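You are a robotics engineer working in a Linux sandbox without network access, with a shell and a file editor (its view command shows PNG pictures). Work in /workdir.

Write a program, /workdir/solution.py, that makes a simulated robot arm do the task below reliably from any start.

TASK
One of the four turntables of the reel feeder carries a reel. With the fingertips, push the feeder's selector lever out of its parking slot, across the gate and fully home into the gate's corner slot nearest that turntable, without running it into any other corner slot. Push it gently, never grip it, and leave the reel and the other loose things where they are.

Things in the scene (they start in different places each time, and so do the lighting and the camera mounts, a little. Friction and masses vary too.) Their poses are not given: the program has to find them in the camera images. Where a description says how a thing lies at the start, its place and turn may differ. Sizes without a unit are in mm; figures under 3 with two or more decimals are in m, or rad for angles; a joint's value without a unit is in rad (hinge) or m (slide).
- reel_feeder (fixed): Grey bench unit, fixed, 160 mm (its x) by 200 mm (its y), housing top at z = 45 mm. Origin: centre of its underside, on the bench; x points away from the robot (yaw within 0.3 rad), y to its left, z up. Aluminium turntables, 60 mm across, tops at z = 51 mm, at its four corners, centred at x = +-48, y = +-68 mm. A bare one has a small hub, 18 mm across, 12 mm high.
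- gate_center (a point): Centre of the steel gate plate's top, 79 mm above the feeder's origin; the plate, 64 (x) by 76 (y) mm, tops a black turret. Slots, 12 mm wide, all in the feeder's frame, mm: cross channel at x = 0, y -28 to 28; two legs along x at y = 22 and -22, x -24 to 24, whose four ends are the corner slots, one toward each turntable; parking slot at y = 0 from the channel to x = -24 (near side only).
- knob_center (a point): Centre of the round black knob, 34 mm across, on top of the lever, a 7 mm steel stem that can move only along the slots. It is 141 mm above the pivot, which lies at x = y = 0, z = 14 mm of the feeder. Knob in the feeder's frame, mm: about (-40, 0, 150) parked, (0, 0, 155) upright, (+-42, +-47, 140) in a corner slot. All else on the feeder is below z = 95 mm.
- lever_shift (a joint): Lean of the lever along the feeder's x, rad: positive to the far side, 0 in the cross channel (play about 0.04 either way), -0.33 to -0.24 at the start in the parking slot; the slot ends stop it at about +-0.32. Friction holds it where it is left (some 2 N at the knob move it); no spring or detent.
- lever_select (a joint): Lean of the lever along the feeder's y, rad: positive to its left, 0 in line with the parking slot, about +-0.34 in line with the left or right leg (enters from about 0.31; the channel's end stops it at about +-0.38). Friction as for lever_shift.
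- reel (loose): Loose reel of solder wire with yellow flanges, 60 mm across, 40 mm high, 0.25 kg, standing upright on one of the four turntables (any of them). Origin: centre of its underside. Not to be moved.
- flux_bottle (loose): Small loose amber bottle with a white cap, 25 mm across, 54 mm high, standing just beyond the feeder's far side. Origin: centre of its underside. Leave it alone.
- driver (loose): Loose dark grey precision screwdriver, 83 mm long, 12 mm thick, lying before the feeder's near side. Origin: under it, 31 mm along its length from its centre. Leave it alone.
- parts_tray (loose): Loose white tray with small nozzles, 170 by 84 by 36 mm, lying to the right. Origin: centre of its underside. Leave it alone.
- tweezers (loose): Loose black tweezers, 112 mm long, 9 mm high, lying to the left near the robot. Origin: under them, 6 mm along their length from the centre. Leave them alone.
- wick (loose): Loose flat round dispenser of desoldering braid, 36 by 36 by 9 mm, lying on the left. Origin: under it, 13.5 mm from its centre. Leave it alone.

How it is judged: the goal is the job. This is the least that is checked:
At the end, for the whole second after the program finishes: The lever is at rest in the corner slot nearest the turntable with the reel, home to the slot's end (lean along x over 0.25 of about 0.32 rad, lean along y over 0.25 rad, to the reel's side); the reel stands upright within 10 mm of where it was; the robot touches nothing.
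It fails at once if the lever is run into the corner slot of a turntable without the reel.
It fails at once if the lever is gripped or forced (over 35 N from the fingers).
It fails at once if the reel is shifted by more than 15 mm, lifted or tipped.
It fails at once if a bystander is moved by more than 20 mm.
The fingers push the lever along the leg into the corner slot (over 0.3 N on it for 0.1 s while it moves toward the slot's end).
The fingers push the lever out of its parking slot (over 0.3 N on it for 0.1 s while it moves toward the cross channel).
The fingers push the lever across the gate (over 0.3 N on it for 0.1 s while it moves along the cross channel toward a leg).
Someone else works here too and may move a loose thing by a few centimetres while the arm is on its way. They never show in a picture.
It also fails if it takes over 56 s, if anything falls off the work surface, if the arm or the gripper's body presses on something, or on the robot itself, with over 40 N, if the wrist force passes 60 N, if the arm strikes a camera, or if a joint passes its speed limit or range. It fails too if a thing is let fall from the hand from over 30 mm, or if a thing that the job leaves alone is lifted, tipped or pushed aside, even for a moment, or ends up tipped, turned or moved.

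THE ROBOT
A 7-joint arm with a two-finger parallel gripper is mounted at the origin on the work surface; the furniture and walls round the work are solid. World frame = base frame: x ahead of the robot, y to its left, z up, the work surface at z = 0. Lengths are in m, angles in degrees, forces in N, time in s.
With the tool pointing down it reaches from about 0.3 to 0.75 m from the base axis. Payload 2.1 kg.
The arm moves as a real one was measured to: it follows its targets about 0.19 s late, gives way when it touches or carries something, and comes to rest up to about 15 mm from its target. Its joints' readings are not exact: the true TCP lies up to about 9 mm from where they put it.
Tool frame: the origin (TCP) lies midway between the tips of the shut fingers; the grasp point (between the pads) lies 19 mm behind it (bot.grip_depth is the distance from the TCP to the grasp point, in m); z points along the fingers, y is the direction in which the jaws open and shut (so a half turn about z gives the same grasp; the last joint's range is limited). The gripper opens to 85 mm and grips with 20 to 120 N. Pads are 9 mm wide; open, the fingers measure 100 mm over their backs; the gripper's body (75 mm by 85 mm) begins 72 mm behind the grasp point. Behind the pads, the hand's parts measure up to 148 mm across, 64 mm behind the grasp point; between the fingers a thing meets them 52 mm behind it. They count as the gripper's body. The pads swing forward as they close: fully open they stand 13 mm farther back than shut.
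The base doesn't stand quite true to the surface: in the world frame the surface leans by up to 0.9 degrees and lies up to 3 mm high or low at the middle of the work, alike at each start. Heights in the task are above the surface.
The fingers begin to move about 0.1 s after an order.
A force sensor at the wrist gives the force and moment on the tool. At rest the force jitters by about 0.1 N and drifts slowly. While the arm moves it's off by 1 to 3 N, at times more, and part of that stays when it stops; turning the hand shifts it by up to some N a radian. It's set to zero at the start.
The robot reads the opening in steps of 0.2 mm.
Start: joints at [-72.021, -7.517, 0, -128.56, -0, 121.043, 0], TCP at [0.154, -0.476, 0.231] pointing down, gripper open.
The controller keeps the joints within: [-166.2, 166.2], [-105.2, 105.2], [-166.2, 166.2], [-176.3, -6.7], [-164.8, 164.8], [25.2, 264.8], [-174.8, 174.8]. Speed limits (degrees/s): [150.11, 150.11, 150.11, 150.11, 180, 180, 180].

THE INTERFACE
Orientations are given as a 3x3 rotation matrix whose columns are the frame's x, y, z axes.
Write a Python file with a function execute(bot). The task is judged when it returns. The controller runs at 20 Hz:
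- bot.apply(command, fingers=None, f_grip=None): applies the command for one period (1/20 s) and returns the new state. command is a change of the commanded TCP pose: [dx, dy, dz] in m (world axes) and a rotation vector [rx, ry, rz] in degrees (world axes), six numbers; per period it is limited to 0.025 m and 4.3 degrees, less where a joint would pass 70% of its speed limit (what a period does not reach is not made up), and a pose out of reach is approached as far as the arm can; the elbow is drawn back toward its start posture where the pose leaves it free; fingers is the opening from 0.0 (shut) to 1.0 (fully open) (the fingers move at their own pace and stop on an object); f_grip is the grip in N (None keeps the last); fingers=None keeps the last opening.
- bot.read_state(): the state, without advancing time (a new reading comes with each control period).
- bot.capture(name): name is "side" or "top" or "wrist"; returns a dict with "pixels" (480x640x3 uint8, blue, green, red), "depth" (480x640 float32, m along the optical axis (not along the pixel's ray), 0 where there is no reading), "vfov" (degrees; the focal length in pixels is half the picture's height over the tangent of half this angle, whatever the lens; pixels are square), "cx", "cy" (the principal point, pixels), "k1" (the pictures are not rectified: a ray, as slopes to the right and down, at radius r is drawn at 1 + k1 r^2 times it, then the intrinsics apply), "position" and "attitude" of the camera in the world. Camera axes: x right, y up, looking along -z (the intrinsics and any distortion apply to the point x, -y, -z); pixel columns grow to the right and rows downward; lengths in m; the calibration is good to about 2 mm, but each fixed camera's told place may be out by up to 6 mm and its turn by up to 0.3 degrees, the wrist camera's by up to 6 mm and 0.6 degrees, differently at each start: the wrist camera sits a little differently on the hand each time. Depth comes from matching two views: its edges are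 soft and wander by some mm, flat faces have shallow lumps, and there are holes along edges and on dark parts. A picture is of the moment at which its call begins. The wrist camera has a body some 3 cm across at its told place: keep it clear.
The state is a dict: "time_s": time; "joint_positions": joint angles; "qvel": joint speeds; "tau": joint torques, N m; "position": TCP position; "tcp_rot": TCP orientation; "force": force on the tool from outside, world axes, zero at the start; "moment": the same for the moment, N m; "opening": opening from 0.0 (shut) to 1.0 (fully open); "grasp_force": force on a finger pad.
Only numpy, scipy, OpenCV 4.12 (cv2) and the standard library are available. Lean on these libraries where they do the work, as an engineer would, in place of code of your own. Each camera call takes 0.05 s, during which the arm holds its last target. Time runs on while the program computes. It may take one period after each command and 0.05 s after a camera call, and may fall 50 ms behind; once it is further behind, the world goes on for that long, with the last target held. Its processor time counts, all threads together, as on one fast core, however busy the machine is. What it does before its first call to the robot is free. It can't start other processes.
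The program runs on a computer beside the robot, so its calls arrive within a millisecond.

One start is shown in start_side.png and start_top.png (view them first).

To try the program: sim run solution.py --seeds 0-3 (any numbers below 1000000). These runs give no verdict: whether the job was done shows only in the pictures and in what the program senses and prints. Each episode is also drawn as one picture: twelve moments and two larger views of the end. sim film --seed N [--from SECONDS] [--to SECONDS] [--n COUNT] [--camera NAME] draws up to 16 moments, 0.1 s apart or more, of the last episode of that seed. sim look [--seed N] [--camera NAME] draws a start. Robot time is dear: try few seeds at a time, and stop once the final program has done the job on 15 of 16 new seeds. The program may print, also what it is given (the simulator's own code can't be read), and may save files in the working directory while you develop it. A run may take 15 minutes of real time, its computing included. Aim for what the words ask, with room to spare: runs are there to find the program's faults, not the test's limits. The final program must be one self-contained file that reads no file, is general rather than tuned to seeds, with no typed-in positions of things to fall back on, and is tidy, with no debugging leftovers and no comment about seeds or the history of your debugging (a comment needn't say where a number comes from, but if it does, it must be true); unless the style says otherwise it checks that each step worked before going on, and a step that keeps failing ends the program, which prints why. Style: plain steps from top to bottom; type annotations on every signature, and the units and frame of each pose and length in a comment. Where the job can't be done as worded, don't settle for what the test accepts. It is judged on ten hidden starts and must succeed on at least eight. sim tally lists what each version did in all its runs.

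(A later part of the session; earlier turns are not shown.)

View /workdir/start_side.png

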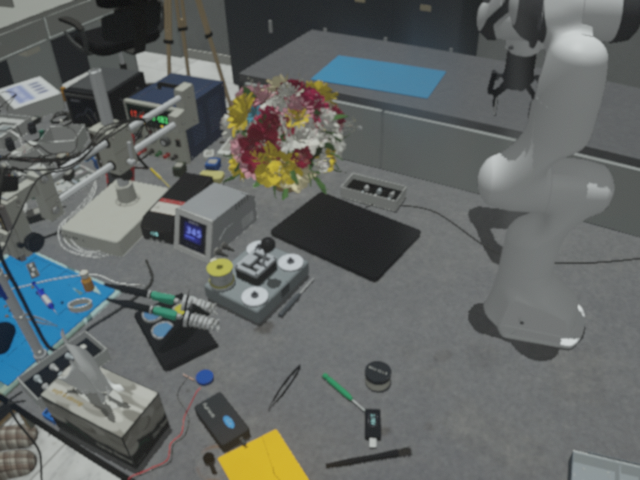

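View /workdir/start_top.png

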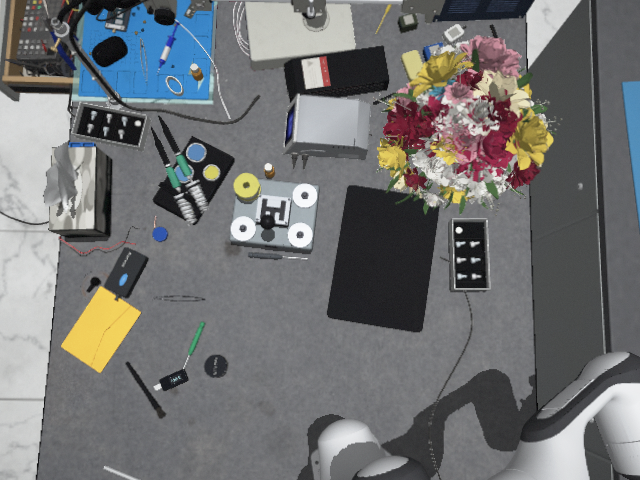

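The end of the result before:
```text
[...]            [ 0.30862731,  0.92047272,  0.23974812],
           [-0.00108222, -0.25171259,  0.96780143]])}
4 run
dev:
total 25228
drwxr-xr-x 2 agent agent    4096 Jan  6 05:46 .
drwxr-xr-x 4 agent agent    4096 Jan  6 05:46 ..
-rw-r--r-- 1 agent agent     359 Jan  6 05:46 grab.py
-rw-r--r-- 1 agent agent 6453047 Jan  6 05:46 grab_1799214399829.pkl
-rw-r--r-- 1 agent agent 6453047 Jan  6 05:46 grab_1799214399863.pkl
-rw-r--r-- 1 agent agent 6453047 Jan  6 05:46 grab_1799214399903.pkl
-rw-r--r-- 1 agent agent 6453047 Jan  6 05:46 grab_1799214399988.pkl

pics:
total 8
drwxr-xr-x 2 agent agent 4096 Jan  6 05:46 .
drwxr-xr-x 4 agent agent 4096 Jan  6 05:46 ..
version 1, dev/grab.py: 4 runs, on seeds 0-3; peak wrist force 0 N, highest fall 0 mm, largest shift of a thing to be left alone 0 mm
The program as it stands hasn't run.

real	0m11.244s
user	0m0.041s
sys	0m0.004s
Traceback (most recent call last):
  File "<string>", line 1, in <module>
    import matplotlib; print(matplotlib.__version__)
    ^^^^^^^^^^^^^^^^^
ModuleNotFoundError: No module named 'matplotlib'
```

```bash
cd /workdir; cat > dev/lib.py <<'E'
import numpy as np, cv2, pickle, glob
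def cloud(c):
    h,w=c['depth'].shape
    f=h/2/np.tan(np.radians(c['vfov'])/2)
    u,v=np.meshgrid(np.arange(w),np.arange(h))
    xd=(u-c['cx'])/f; yd=(v-c['cy'])/f
    x,y=xd.copy(),yd.copy()
    for _ in range(6):
        s=1+c['k1']*(x*x+y*y); x,y=xd/s,yd/s
    d=c['depth']
    P=np.stack([x*d,-y*d,-d],-1)@c['attitude'].T+c['position']
    P[d<=0]=np.nan
    return P
def proj(c,P):
    f=240/np.tan(np.radians(c['vfov'])/2)
    q=(P-c['position'])@c['attitude']
    x=q[...,0]/-q[...,2]; y=q[...,1]/q[...,2]
    s=1+c['k1']*(x*x+y*y)
    return np.stack([c['cx']+f*x*s,c['cy']+f*y*s],-1)
def hcol(z,lo,hi):
    im=cv2.applyColorMap(np.clip(np.nan_to_num((z-lo)/(hi-lo))*255,0,255).astype(np.uint8),cv2.COLORMAP_TURBO)
    im[np.isnan(z)]=0
    return im
E
cat > dev/v1.py <<'E'
from lib import *
rows=[];rows2=[]
for f in sorted(glob.glob('grab_*.pkl')):
    d=pickle.load(open(f,'rb'))
    P=cloud(d['top'])
    rows.append(np.hstack([d['top']['pixels'],hcol(P[...,2],0,.5)]))
    uv=proj(d['top'],np.array([.55,.05,.05])).astype(int)
    sl=np.s_[uv[1]-90:uv[1]+90,uv[0]-100:uv[0]+100]
    rows2.append(cv2.resize(np.vstack([d['top']['pixels'][sl],hcol(P[...,2],0,.17)[sl]]),None,fx=2.4,fy=2.4,interpolation=cv2.INTER_NEAREST))
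    m=(P[...,2]>.2)&(P[...,0]>.3)&(P[...,1]<0)&(P[...,0]<.9)
    print(np.percentile(P[m],[0,1,50,99,100],axis=0).round(3))
cv2.imwrite('a.png',np.vstack(rows));cv2.imwrite('b.png',np.hstack(rows2))
cv2.imwrite('c.png',np.hstack([d['wrist']['pixels'],d['side']['pixels']]))
E
cd dev; python3 v1.py
```

View /workdir/dev/a.png

View /workdir/dev/b.png

View /workdir/dev/c.png

```text
[[ 0.575 -0.405  0.2  ]
 [ 0.603 -0.372  0.202]
 [ 0.724 -0.227  0.257]
 [ 0.892 -0.082  0.308]
 [ 0.9   -0.059  0.315]]
[[ 0.577 -0.407  0.2  ]
 [ 0.601 -0.376  0.202]
 [ 0.722 -0.23   0.258]
 [ 0.892 -0.083  0.308]
 [ 0.9   -0.06   0.32 ]]
[[ 0.57  -0.398  0.2  ]
 [ 0.597 -0.365  0.202]
 [ 0.72  -0.22   0.253]
 [ 0.889 -0.075  0.304]
 [ 0.9   -0.053  0.312]]
[[ 0.578 -0.405  0.2  ]
 [ 0.604 -0.371  0.202]
 [ 0.725 -0.224  0.259]
 [ 0.892 -0.075  0.311]
 [ 0.9   -0.054  0.32 ]]
```

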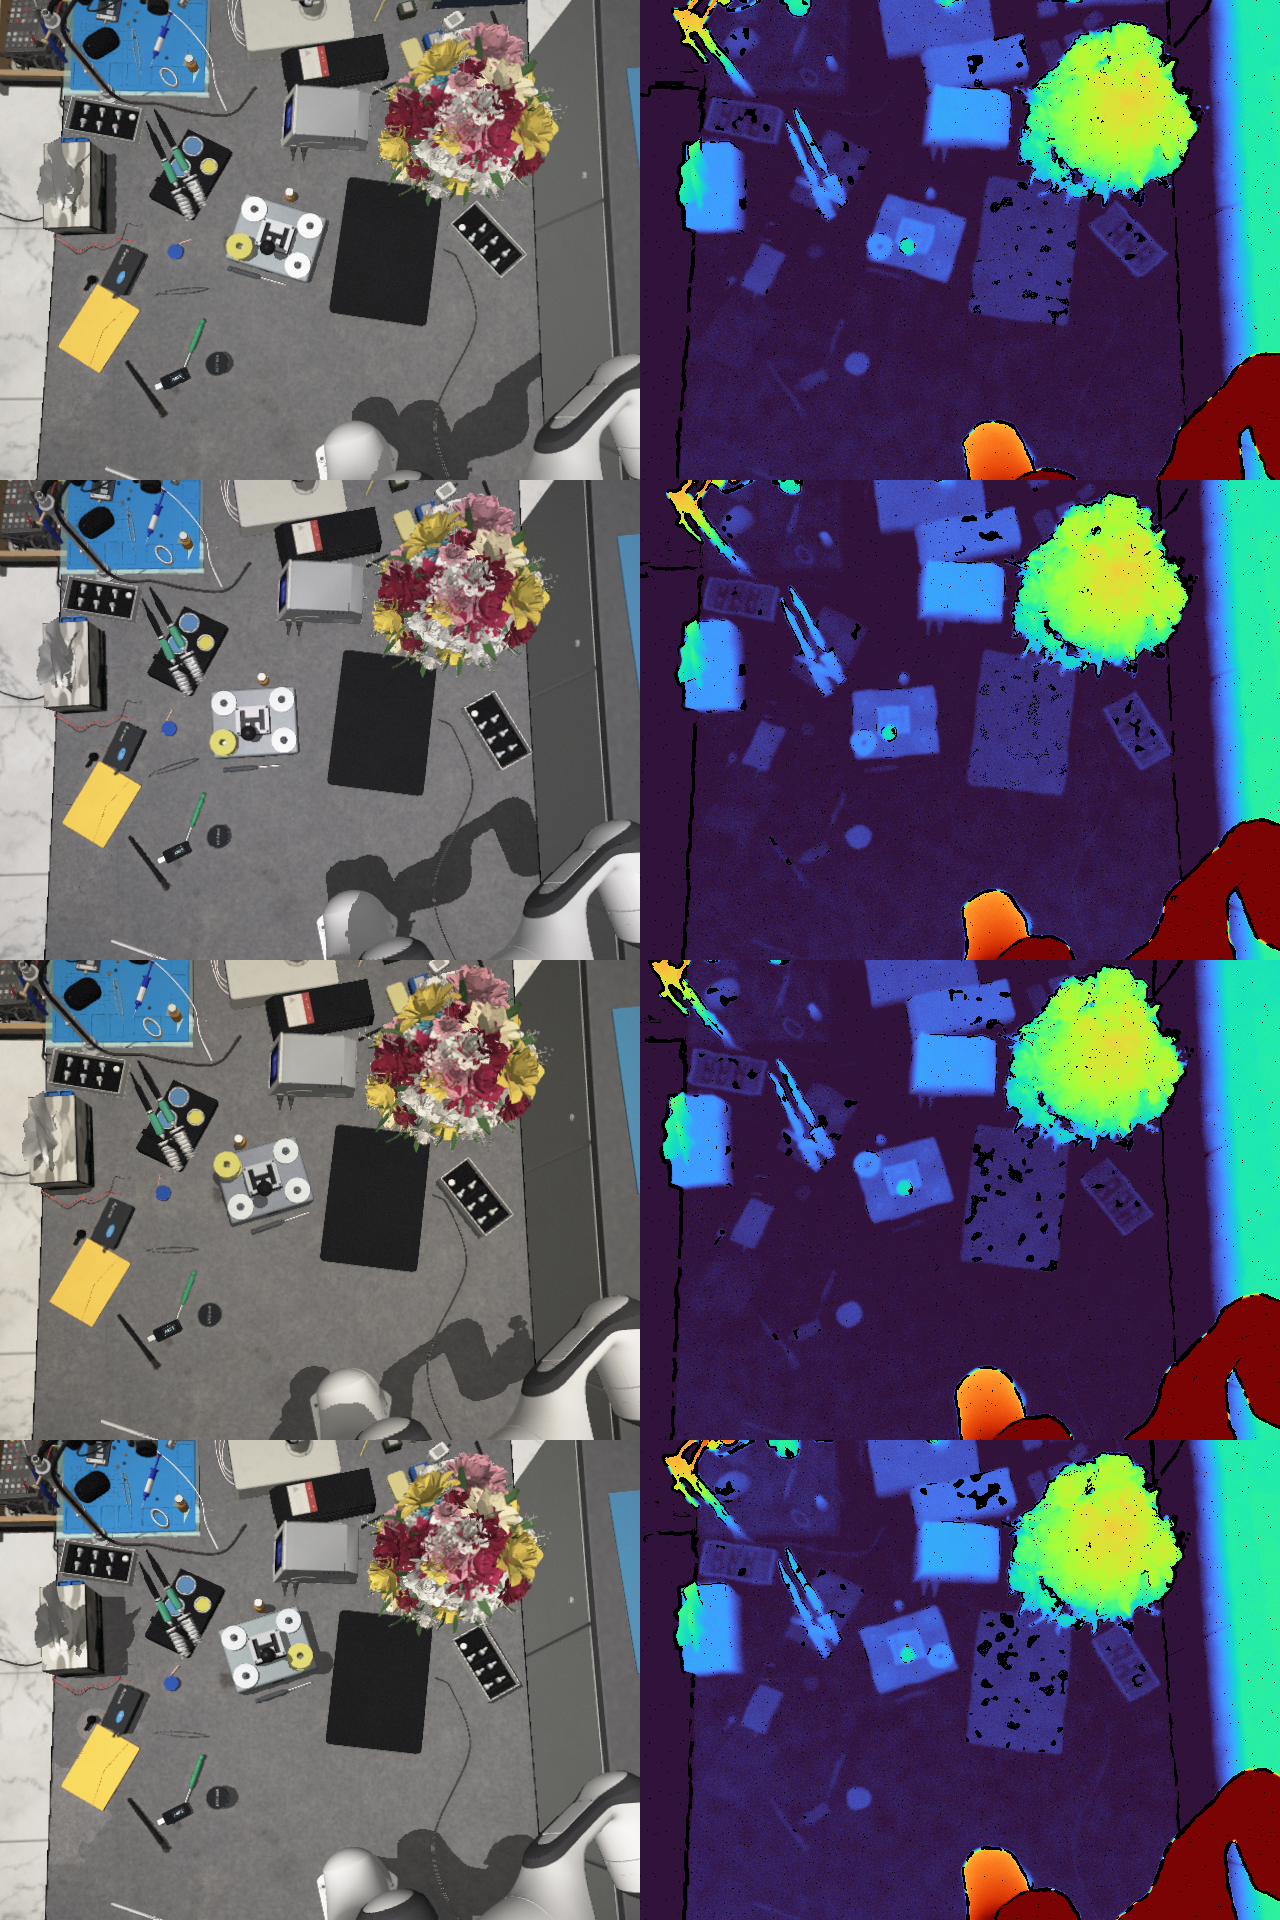

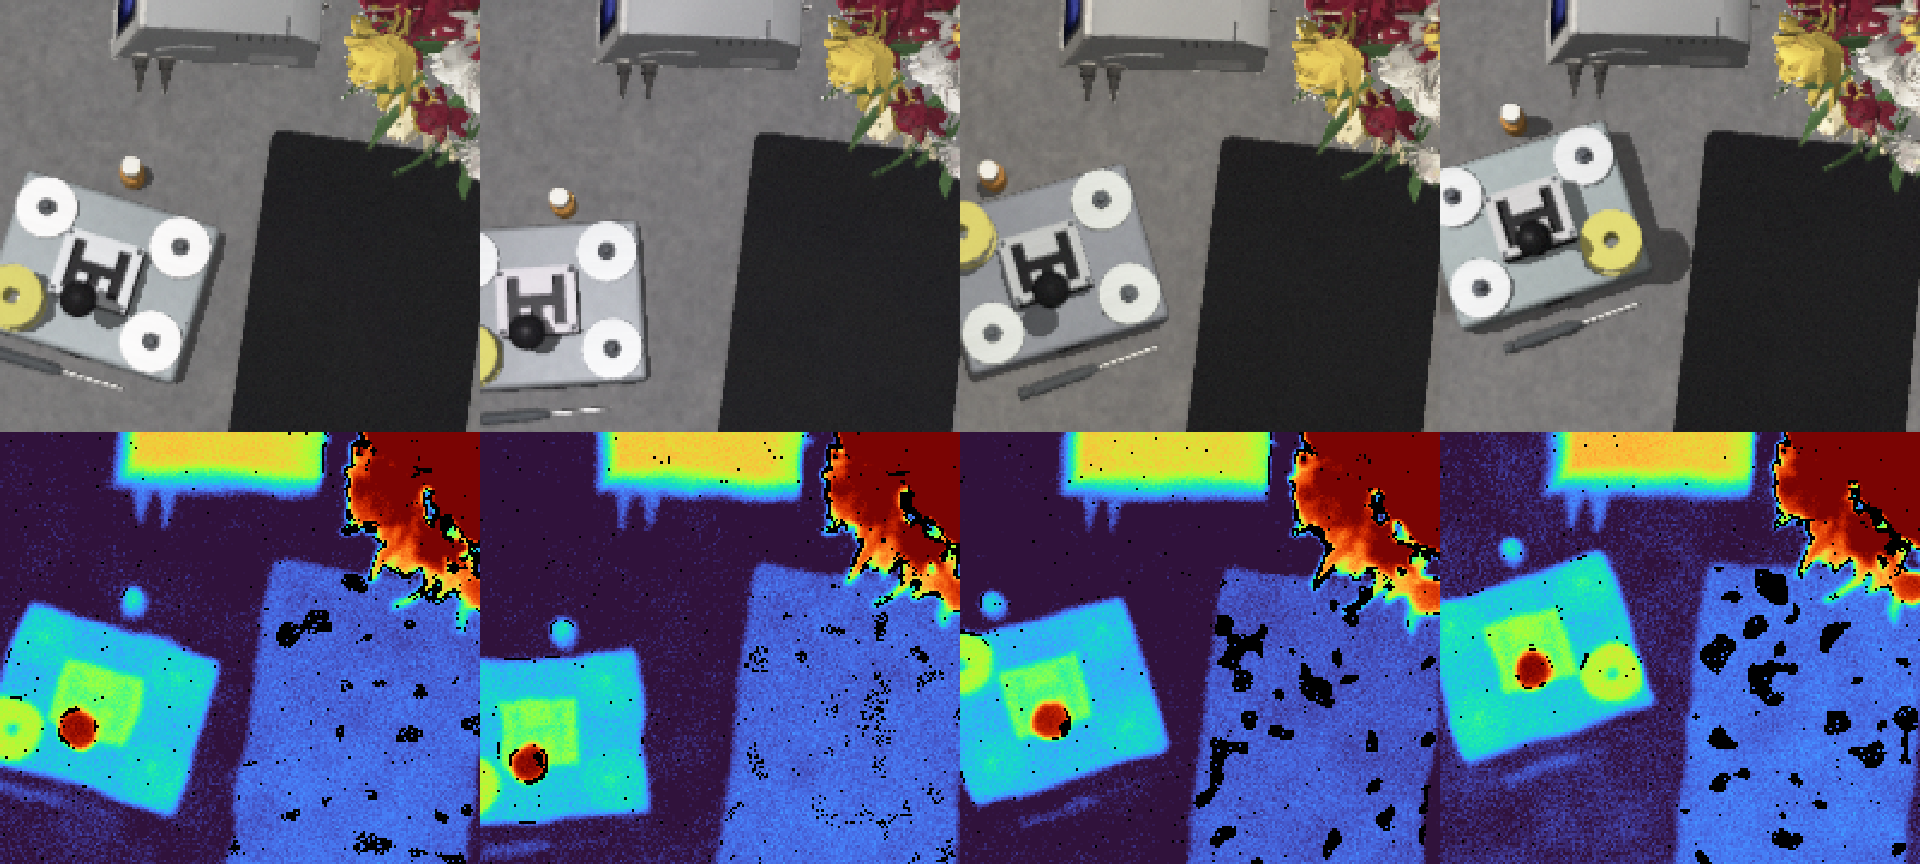

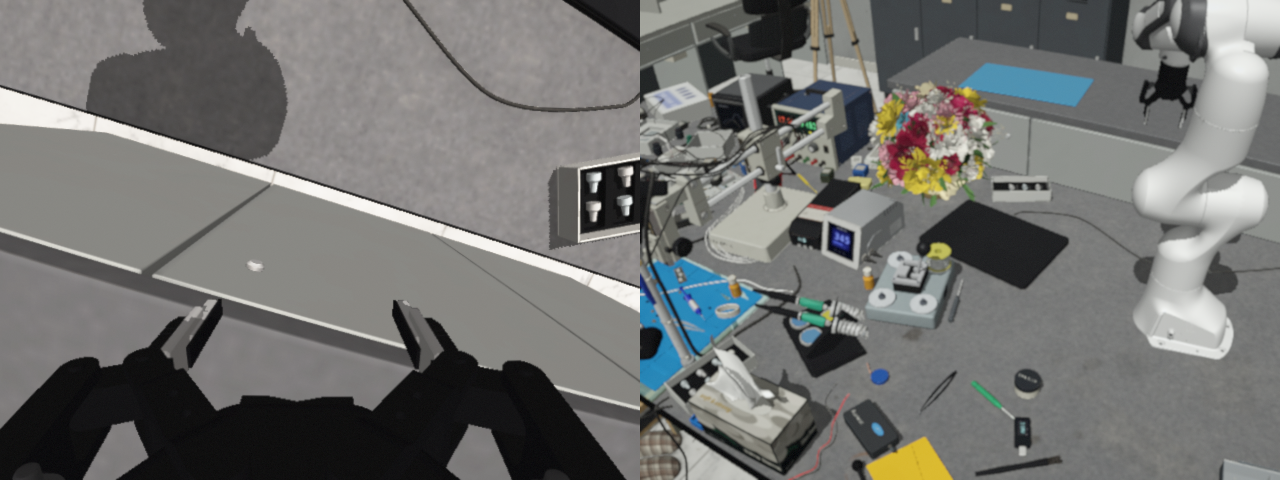

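```bash
cd /workdir/dev; cat > coarse.py <<'E'
import numpy as np, cv2, time
from lib import *
def coarse(c):
    P=cloud(c).reshape(-1,3); P=P[np.isfinite(P[:,2])]
    cell=.004; n=225; o=np.array([0.,-.45])
    ij=np.floor((P[:,:2]-o)/cell).astype(int); ok=((ij>=0)&(ij<n)).all(1)
    H=np.zeros((n,n),np.float32); np.maximum.at(H,(ij[ok,0],ij[ok,1]),np.minimum(P[ok,2],.1))
    H=cv2.medianBlur(H,3)
    g=np.arange(-34,35)*cell; X,Y=np.meshgrid(g,g,indexing='ij')
    best=[]
    for yaw in np.arange(-.36,.37,.04):
        x=X*np.cos(yaw)+Y*np.sin(yaw); y=-X*np.sin(yaw)+Y*np.cos(yaw)
        T=(.047*((abs(x)<.08)&(abs(y)<.1))+.032*((abs(x)<.032)&(abs(y)<.038))).astype(np.float32)
        r=cv2.matchTemplate(H,T,cv2.TM_CCOEFF_NORMED)
        _,s,_,(j,i)=cv2.minMaxLoc(r)
        r2=r.copy(); r2[max(i-20,0):i+20,max(j-20,0):j+20]=0
        best.append((s,yaw,o+(np.array([i,j])+34.5)*cell,r2.max()))
    return max(best,key=lambda b:b[0])
if __name__=='__main__':
  for f in sorted(glob.glob('grab_*.pkl')):
    d=pickle.load(open(f,'rb')); t=time.time(); print(coarse(d['top']),time.time()-t)
E
python3 coarse.py
cat lib.py coarse.py | grep -v "from lib" | sed '/^if __name__/,$d' > p2.py
cat >> p2.py <<'E'
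from scipy.spatial.transform import Rotation as Ro
def execute(bot):
    top=bot.capture('top'); s,yaw,xy,_=coarse(top); print(s,yaw,xy)
    st=bot.read_state(); cmd=st['position'].copy(); R=st['tcp_rot'].copy(); log=[]; caps=[]
    c,sn=np.cos(yaw),np.sin(yaw)
    Rt=np.array([[c,sn,0],[sn,-c,0],[0,0,-1.]]); F=np.array([[c,-sn,0],[sn,c,0],[0,0,1.]]); O=np.array([*xy,0])
    def ap(d):
        nonlocal cmd
        st=bot.apply(d,fingers=0.,f_grip=20); cmd=cmd+d[:3]
        log.append(np.r_[st['time_s'],cmd,st['position'],st['force'],Ro.from_matrix(st['tcp_rot']@Rt.T).as_rotvec(degrees=True)])
    def mv(p,T,rv=np.zeros(3),hold=16):
        n=int(T*20); u=np.linspace(0,1,n+1); u=u*u*(3-2*u); d=p-cmd
        for k in np.diff(u): ap(np.r_[d*k,rv*k])
        for _ in range(hold): ap(np.zeros(6))
    def cap(): caps.append((bot.capture('wrist'),bot.read_state()))
    mv(O+F@[0,0,.26],3.5,Ro.from_matrix(Rt@R.T).as_rotvec(degrees=True)); cap()
    mv(O+F@[0.04,0,.22],1); cap()
    mv(O+F@[0.0,0,.20],1); cap()
    mv(O+F@[-.07,0,.20],1); cap()
    mv(O+F@[0.0,0,.20],2.5); cap()
    mv(O+F@[0.0,0.06,.20],2.5); cap()
    mv(O+F@[0.0,-0.06,.20],2.5); cap()
    pickle.dump(dict(top=top,caps=caps,log=np.array(log),yaw=yaw,xy=xy),open('/workdir/dev/h_%d.pkl'%(time.time()*1000),'wb'))
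E
cd ..; sim run dev/p2.py --seeds 2-3; ls pics
```

```text
(0.9100819826126099, np.float64(-0.28), array([0.494, 0.192]), np.float32(0.6561637)) 0.10133075714111328
(0.8850929141044617, np.float64(0.039999999999999813), array([0.466, 0.228]), np.float32(0.65009326)) 0.07819628715515137
(0.9216424226760864, np.float64(0.2799999999999997), array([0.506, 0.2  ]), np.float32(0.619125)) 0.06507635116577148
(0.9296926856040955, np.float64(0.2799999999999997), array([0.55 , 0.196]), np.float32(0.5684452)) 0.06789302825927734
seed 2: ran (21.3 s)
  peaks (forces smoothed over 0.04 s; joint_speed as a share of its limit): {'wrist_N': 0.67, 'joint_speed': 0.22}
  printed:
    0.8968023061752319 0.2799999999999997 [0.55  0.196]
seed 3: ran (21.3 s)
  peaks (forces smoothed over 0.04 s; joint_speed as a share of its limit): {'wrist_N': 0.67, 'joint_speed': 0.25}
  printed:
    0.8782387375831604 0.039999999999999813 [0.466 0.228]
seed 2 drawn, picture: /workdir/pics/film_6_2.png
seed 3 drawn, picture: /workdir/pics/film_6_3.png
2 run
film_6_2.png
film_6_3.png
```

```bash
cd /workdir/dev; cat > v2.py <<'E'
from lib import *
np.set_printoptions(suppress=True,linewidth=200,precision=1)
for k,f in enumerate(sorted(glob.glob('h_*.pkl'))):
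    d=pickle.load(open(f,'rb'))
    rows=[]
    for i in (0,2,3,6):
        c,st=d['caps'][i]; P=cloud(c); im=c['pixels'].copy()
        cv2.circle(im,tuple(proj(c,st['position']).astype(int).tolist()),2,(0,0,255),-1)
        rows.append(np.hstack([im,hcol(P[...,2],0,.25)]))
    cv2.imwrite('w%d.png'%k,np.vstack(rows))
    L=d['log']
    if k==0:
        for r in L[::4]: print(round(r[0],2),r[1:4]*1e3,(r[4:7]-r[1:4])*1e3,r[7:10],r[10:])
E
python3 v2.py
```

View /workdir/dev/w0.png

View /workdir/dev/w1.png

```text
0.1 [ 154.4 -474.9  229.7] [-0.2 -0.4 -0. ] [-0.1 -0.  -0. ] [  0.1   0.2 -74.3]
0.3 [ 158.8 -465.1  230.2] [ -4.4 -10.1  -0.5] [-0.4  0.  -0.2] [  0.1   0.2 -74.3]
0.5 [ 168.4 -443.4  231.1] [ -9.2 -26.   -4.2] [-1.  -1.6  0.1] [  0.3   0.5 -73.5]
0.7 [ 182.5 -411.6  232.5] [-11.3 -39.2  -6.9] [ 0.  -0.   0.1] [  0.3   0.9 -71.4]
0.9 [ 200.5 -371.   234.2] [-13.  -49.9  -6.6] [ 0.2  1.1 -0.8] [ -0.1   1.1 -68. ]
1.1 [ 221.6 -323.4  236.3] [-13.9 -56.8  -6. ] [ 0.5  0.1 -1. ] [ -0.3   1.1 -63.7]
1.3 [ 245.1 -270.3  238.6] [-14.4 -60.4  -5.3] [-0.6 -0.9 -0.2] [ -0.2   1.1 -58.6]
1.5 [ 270.4 -213.2  241. ] [-14.9 -61.9  -4.6] [-1.4  0.3 -1.8] [ -0.1   1.1 -52.6]
1.7 [ 296.8 -153.8  243.6] [-16.  -62.1  -3.9] [0.3 0.4 1.9] [ -0.1   0.9 -45.7]
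1.9 [323.5 -93.6 246.2] [-17.3 -61.3  -3.2] [-0.5 -0.9 -2. ] [ -0.3   0.5 -39.1]
2.1 [349.8 -34.1 248.7] [-19.7 -59.4  -4.2] [-2.3  0.3  0.7] [ -0.6   0.1 -32.8]
2.3 [375.1  22.9 251.2] [-26.7 -57.3  -5.2] [ 0.8 -0.1 -0.4] [ -1.   -0.2 -26.6]
2.5 [398.7  76.1 253.5] [-30.7 -55.3  -2. ] [-1.7 -0.9 -0.2] [ -1.3  -0.5 -20.7]
2.7 [419.8 123.7 255.5] [-29.8 -49.2  -0.8] [-0.4  1.  -1.6] [ -0.8  -0.7 -15.3]
2.9 [437.7 164.2 257.3] [-27.9 -41.3  -0.7] [-2.6  0.7 -1.7] [ -0.1  -0.5 -10.5]
3.1 [451.9 196.1 258.6] [-24.5 -34.3  -0.7] [-3.7  0.3 -0.7] [-0.  -0.3 -6.3]
3.3 [461.5 217.7 259.6] [-19.5 -25.2  -0.8] [-1.1  0.1 -0.2] [ 0.1 -0.1 -3. ]
3.5 [465.8 227.6 260. ] [-13.1 -12.5  -1.6] [-2.1  0.3  0. ] [ 0.2  0.  -0.7]
3.7 [466. 228. 260.] [-7.2 -2.3 -2.5] [-1.5  0.5 -0.2] [0.4 0.2 0.3]
3.9 [466. 228. 260.] [-4.8 -1.6 -3. ] [-1.6  0.2  0.1] [0.6 0.3 0.4]
4.1 [466. 228. 260.] [-4.4 -1.8 -2.7] [-1.9  0.2 -0. ] [0.6 0.3 0.4]
4.3 [466. 228. 260.] [-4.6 -1.5 -2.3] [-1.7  0.3  0.1] [0.6 0.2 0.5]
4.55 [468.4 228.1 257.6] [-7.1 -1.5  0.1] [-1.9  0.3  0. ] [0.6 0.2 0.5]
4.75 [477.3 228.5 248.7] [-14.9  -2.9   6.9] [-1.9  0.2  0.1] [0.4 0.4 0.5]
4.95 [489.  228.9 237. ] [-19.5  -4.1  11.2] [-2.9  0.4 -0. ] [0.4 0.4 0.5]
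5.15 [499.7 229.3 226.2] [-19.2  -4.7   9.8] [-1.5  0.1  0.1] [0.4 0.5 0.4]
5.35 [505.7 229.6 220.3] [-14.6  -4.5   4.1] [-0.9  0.3  0. ] [0.4 0.7 0.4]
5.55 [506.  229.6 220. ] [-8.7 -3.5 -2.3] [-1.1 -0.2 -0.8] [0.5 0.9 0.4]
5.75 [506.  229.6 220. ] [-7.2 -2.4 -2.7] [-1.6  0.3  0.2] [0.5 0.9 0.5]
5.95 [506.  229.6 220. ] [-6.7 -1.8 -2. ] [-1.7  0.1 -0. ] [0.5 0.8 0.5]
6.15 [506.  229.6 220. ] [-6.7 -1.9 -2. ] [-1.8  0.2 -0.3] [0.5 0.8 0.5]
6.4 [503.5 229.5 218.8] [-4.2 -1.9 -0.9] [-1.6  0.1 -0.1] [0.5 0.8 0.5]
6.6 [494.7 229.1 214.4] [ 4.2 -0.8  3.4] [-1.7  0.1  0.6] [0.5 0.8 0.5]
6.8 [483.  228.7 208.5] [11.6  1.4  4.4] [-1.3 -0.  -0.2] [0.3 1.1 0.6]
7.0 [472.2 228.2 203.1] [13.5  2.6  0.6] [-1.   0.  -0.4] [0.1 1.3 0.7]
7.2 [466.3 228.  200.1] [ 9.4  2.2 -2.1] [-1.9  0.  -0.5] [-0.2  1.3  0.7]
7.4 [466. 228. 200.] [ 3.3  1.  -3.6] [-2.1  0.1 -0.6] [-0.3  1.2  0.7]
7.6 [466. 228. 200.] [ 2.  -0.  -3.2] [-1.9 -0.   0. ] [-0.3  1.1  0.7]
7.8 [466. 228. 200.] [ 2.1 -0.4 -3.2] [-1.7 -0.2 -0.3] [-0.2  1.   0.7]
8.0 [466. 228. 200.] [ 2.1 -0.3 -3.2] [-1.7  0.2 -0.1] [-0.2  1.   0.7]
8.25 [461.8 227.8 200. ] [ 6.2 -0.  -3.3] [-1.6  0.3 -0.3] [-0.2  1.   0.7]
8.45 [446.3 227.2 200. ] [17.7  0.5 -4.1] [-1.2 -0.1 -0.1] [-0.3  1.1  0.7]
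8.65 [425.8 226.4 200. ] [24.6  1.3 -4.9] [-1.3  0.7  0.5] [-0.6  1.2  0.8]
8.85 [407.  225.6 200. ] [23.9  1.1 -4.4] [-2.1  0.2 -0.2] [-1.   1.2  0.9]
9.05 [396.6 225.2 200. ] [15.8 -0.5 -3.3] [-1.7  1.  -0.7] [-1.3  1.   1. ]
9.25 [396.1 225.2 200. ] [ 5.1 -2.2 -2.3] [-2.4  0.3  0.1] [-1.4  0.7  1. ]
9.45 [396.1 225.2 200. ] [ 3.  -3.5 -2. ] [-1.9 -0.3  0.1] [-1.3  0.6  0.9]
9.65 [396.1 225.2 200. ] [ 3.  -4.  -2.3] [-1.8 -0.  -0.3] [-1.2  0.6  0.9]
9.85 [396.1 225.2 200. ] [ 2.9 -3.7 -2.3] [-1.7  0.1 -0. ] [-1.1  0.6  0.9]
10.1 [396.8 225.2 200. ] [ 2.  -3.4 -2.2] [-1.5  0.2 -0.1] [-1.1  0.7  0.9]
10.3 [399.8 225.3 200. ] [-0.7 -3.5 -2.1] [-1.9 -0.1  0. ] [-1.   0.6  0.8]
10.5 [404.7 225.5 200. ] [-4.5 -4.3 -1.9] [-2.2  0.2  0.3] [-0.9  0.6  0.7]
10.7 [411.2 225.8 200. ] [-9.  -5.6 -1.5] [-1.6  0.1 -0.2] [-0.7  0.4  0.4]
10.9 [418.7 226.1 200. ] [-13.   -6.4  -0.9] [-2.2 -0.3 -0.4] [-0.5  0.3  0.1]
11.1 [426.8 226.4 200. ] [-14.7  -6.1  -0.4] [-1.7  0.2 -0.2] [-0.3  0.2 -0.2]
11.3 [435.2 226.8 200. ] [-15.2  -5.3  -0.6] [-2.  -0.1 -0.8] [-0.2  0.3 -0.6]
11.5 [443.4 227.1 200. ] [-15.1  -4.3  -0.8] [-2.   0.3 -0.4] [-0.1  0.2 -0.9]
11.7 [450.9 227.4 200. ] [-14.4  -3.3  -1. ] [-1.8  0.2  0.1] [ 0.1  0.2 -1.1]
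11.9 [457.3 227.7 200. ] [-13.1  -2.6  -1.2] [-1.4  0.1  0.1] [ 0.2  0.2 -1.1]
12.1 [462.3 227.9 200. ] [-11.3  -1.9  -1.4] [-2.  -0.2  0.2] [ 0.3  0.1 -1.1]
12.3 [465.3 228.  200. ] [-9.  -1.2 -1.7] [-2.   0.2  0.2] [ 0.3  0.  -1.1]
12.5 [466. 228. 200.] [-6.4 -0.7 -2. ] [-1.6  0.   0. ] [ 0.4  0.  -1.1]
12.7 [466. 228. 200.] [-5.2 -0.4 -2.2] [-1.9  0.2 -0.3] [ 0.4  0.  -1.1]
12.9 [466. 228. 200.] [-5.  -0.3 -2.1] [-1.7  0.3 -0.3] [ 0.4  0.  -1.1]
13.1 [466. 228. 200.] [-5.  -0.4 -2.1] [-1.9  0.1 -0.1] [ 0.4  0.  -1.1]
13.35 [466.  228.1 200. ] [-5.  -0.5 -2.1] [-1.7 -0.   0.1] [ 0.4  0.  -1.1]
13.55 [465.9 229.7 200. ] [-4.8 -2.1 -2.1] [-1.9  0.2 -0.2] [ 0.4  0.  -1.1]
13.75 [465.8 233.1 200. ] [-4.4 -4.8 -1.9] [-1.9 -0.3  0.2] [ 0.4 -0.  -1.1]
13.95 [465.6 238.1 200. ] [-4.2 -6.8 -1.9] [-1.9  0.2 -0. ] [ 0.4 -0.1 -0.8]
14.15 [465.4 244.1 200. ] [-3.8 -8.5 -1.9] [-2.3 -0.1  0. ] [ 0.4 -0.1 -0.3]
14.35 [465.1 250.8 200. ] [ -3.2 -10.   -1.9] [-1.4 -0.2 -0.3] [ 0.5 -0.1  0.2]
14.55 [464.8 258.  200. ] [ -2.6 -10.9  -1.9] [-1.8 -0.  -0.1] [ 0.5 -0.2  0.5]
14.75 [464.5 265.1 200. ] [ -2.5 -10.6  -2. ] [-1.8  0.9 -0. ] [ 0.5 -0.2  0.5]
14.95 [464.2 271.9 200. ] [ -2.3 -10.   -2.1] [-1.8  0.3 -0.1] [ 0.6 -0.3  0.5]
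15.15 [464.  277.9 200. ] [-2.  -9.1 -2.2] [-1.4  0.4  0.5] [ 0.7 -0.4  0.5]
15.35 [463.8 282.8 200. ] [-1.6 -7.9 -2.3] [-1.7  0.4 -0.4] [ 0.7 -0.4  0.5]
15.55 [463.7 286.3 200. ] [-1.3 -6.4 -2.4] [-1.3  0.2 -0.6] [ 0.8 -0.4  0.5]
15.75 [463.6 287.9 200. ] [-1.2 -4.5 -2.6] [-1.6 -0.  -0.1] [ 0.8 -0.5  0.5]
15.95 [463.6 288.  200. ] [-1.1 -2.9 -2.6] [-1.6  0.1 -0. ] [ 0.8 -0.4  0.5]
16.15 [463.6 288.  200. ] [-1.1 -2.6 -2.6] [-1.5  0.1 -0.1] [ 0.8 -0.4  0.5]
16.35 [463.6 288.  200. ] [-1.2 -2.4 -2.6] [-1.5  0.1 -0.2] [ 0.8 -0.4  0.5]
16.55 [463.6 288.  200. ] [-1.3 -2.1 -2.6] [-1.6 -0.  -0.1] [ 0.8 -0.4  0.5]
16.8 [463.7 286.7 200. ] [-1.6 -0.7 -2.6] [-1.6  0.1 -0.4] [ 0.8 -0.4  0.6]
17.0 [463.9 281.6 200. ] [-1.6  4.  -2.7] [-1.8  0.2  0.1] [ 0.8 -0.4  0.5]
17.2 [464.2 273.1 200. ] [-0.3  9.  -2.8] [-1.5  0.6 -0.2] [ 0.7 -0.3  0.1]
17.4 [464.6 262.1 200. ] [ 2.  14.2 -3. ] [-1.8  0.1 -0.8] [ 0.6 -0.2 -0.6]
17.6 [465.2 249.2 200. ] [ 4.2 18.8 -4.4] [-1.8  0.9 -0.1] [ 0.5 -0.1 -1. ]
17.8 [465.7 235.2 200. ] [ 5.2 20.  -5.7] [-1.4  0.5  0.4] [ 0.4  0.1 -1.1]
18.0 [466.3 220.8 200. ] [ 5.4 19.7 -5.2] [-1.1  0.1  0.1] [ 0.3  0.2 -1.1]
18.2 [466.8 206.8 200. ] [ 4.9 19.  -4.7] [-1.3 -0.5 -0. ] [ 0.3  0.3 -1.1]
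18.4 [467.4 193.9 200. ] [ 4.4 17.7 -4.4] [-2.2  0.2 -0. ] [ 0.3  0.4 -1.2]
18.6 [467.8 182.9 200. ] [ 4.  15.6 -4.3] [-1.3  0.7 -0.2] [ 0.3  0.5 -1.2]
18.8 [468.1 174.4 200. ] [ 3.6 13.1 -4.1] [-1.9  0.2 -0.1] [ 0.3  0.6 -1.1]
19.0 [468.3 169.3 200. ] [ 3.2 10.  -3.9] [-1.6  0.2  0. ] [ 0.3  0.6 -1.1]
19.2 [468.4 168.  200. ] [ 2.9  6.4 -3.8] [-1.4 -0.1 -0.3] [ 0.3  0.7 -1.1]
19.4 [468.4 168.  200. ] [ 2.7  5.  -3.7] [-1.6 -0.1 -0.2] [ 0.3  0.7 -1.1]
19.6 [468.4 168.  200. ] [ 2.6  4.7 -3.8] [-1.7  0.1 -0. ] [ 0.3  0.7 -1.1]
19.8 [468.4 168.  200. ] [ 2.8  4.2 -3.8] [-1.5 -0.   0. ] [ 0.3  0.7 -1.1]
```

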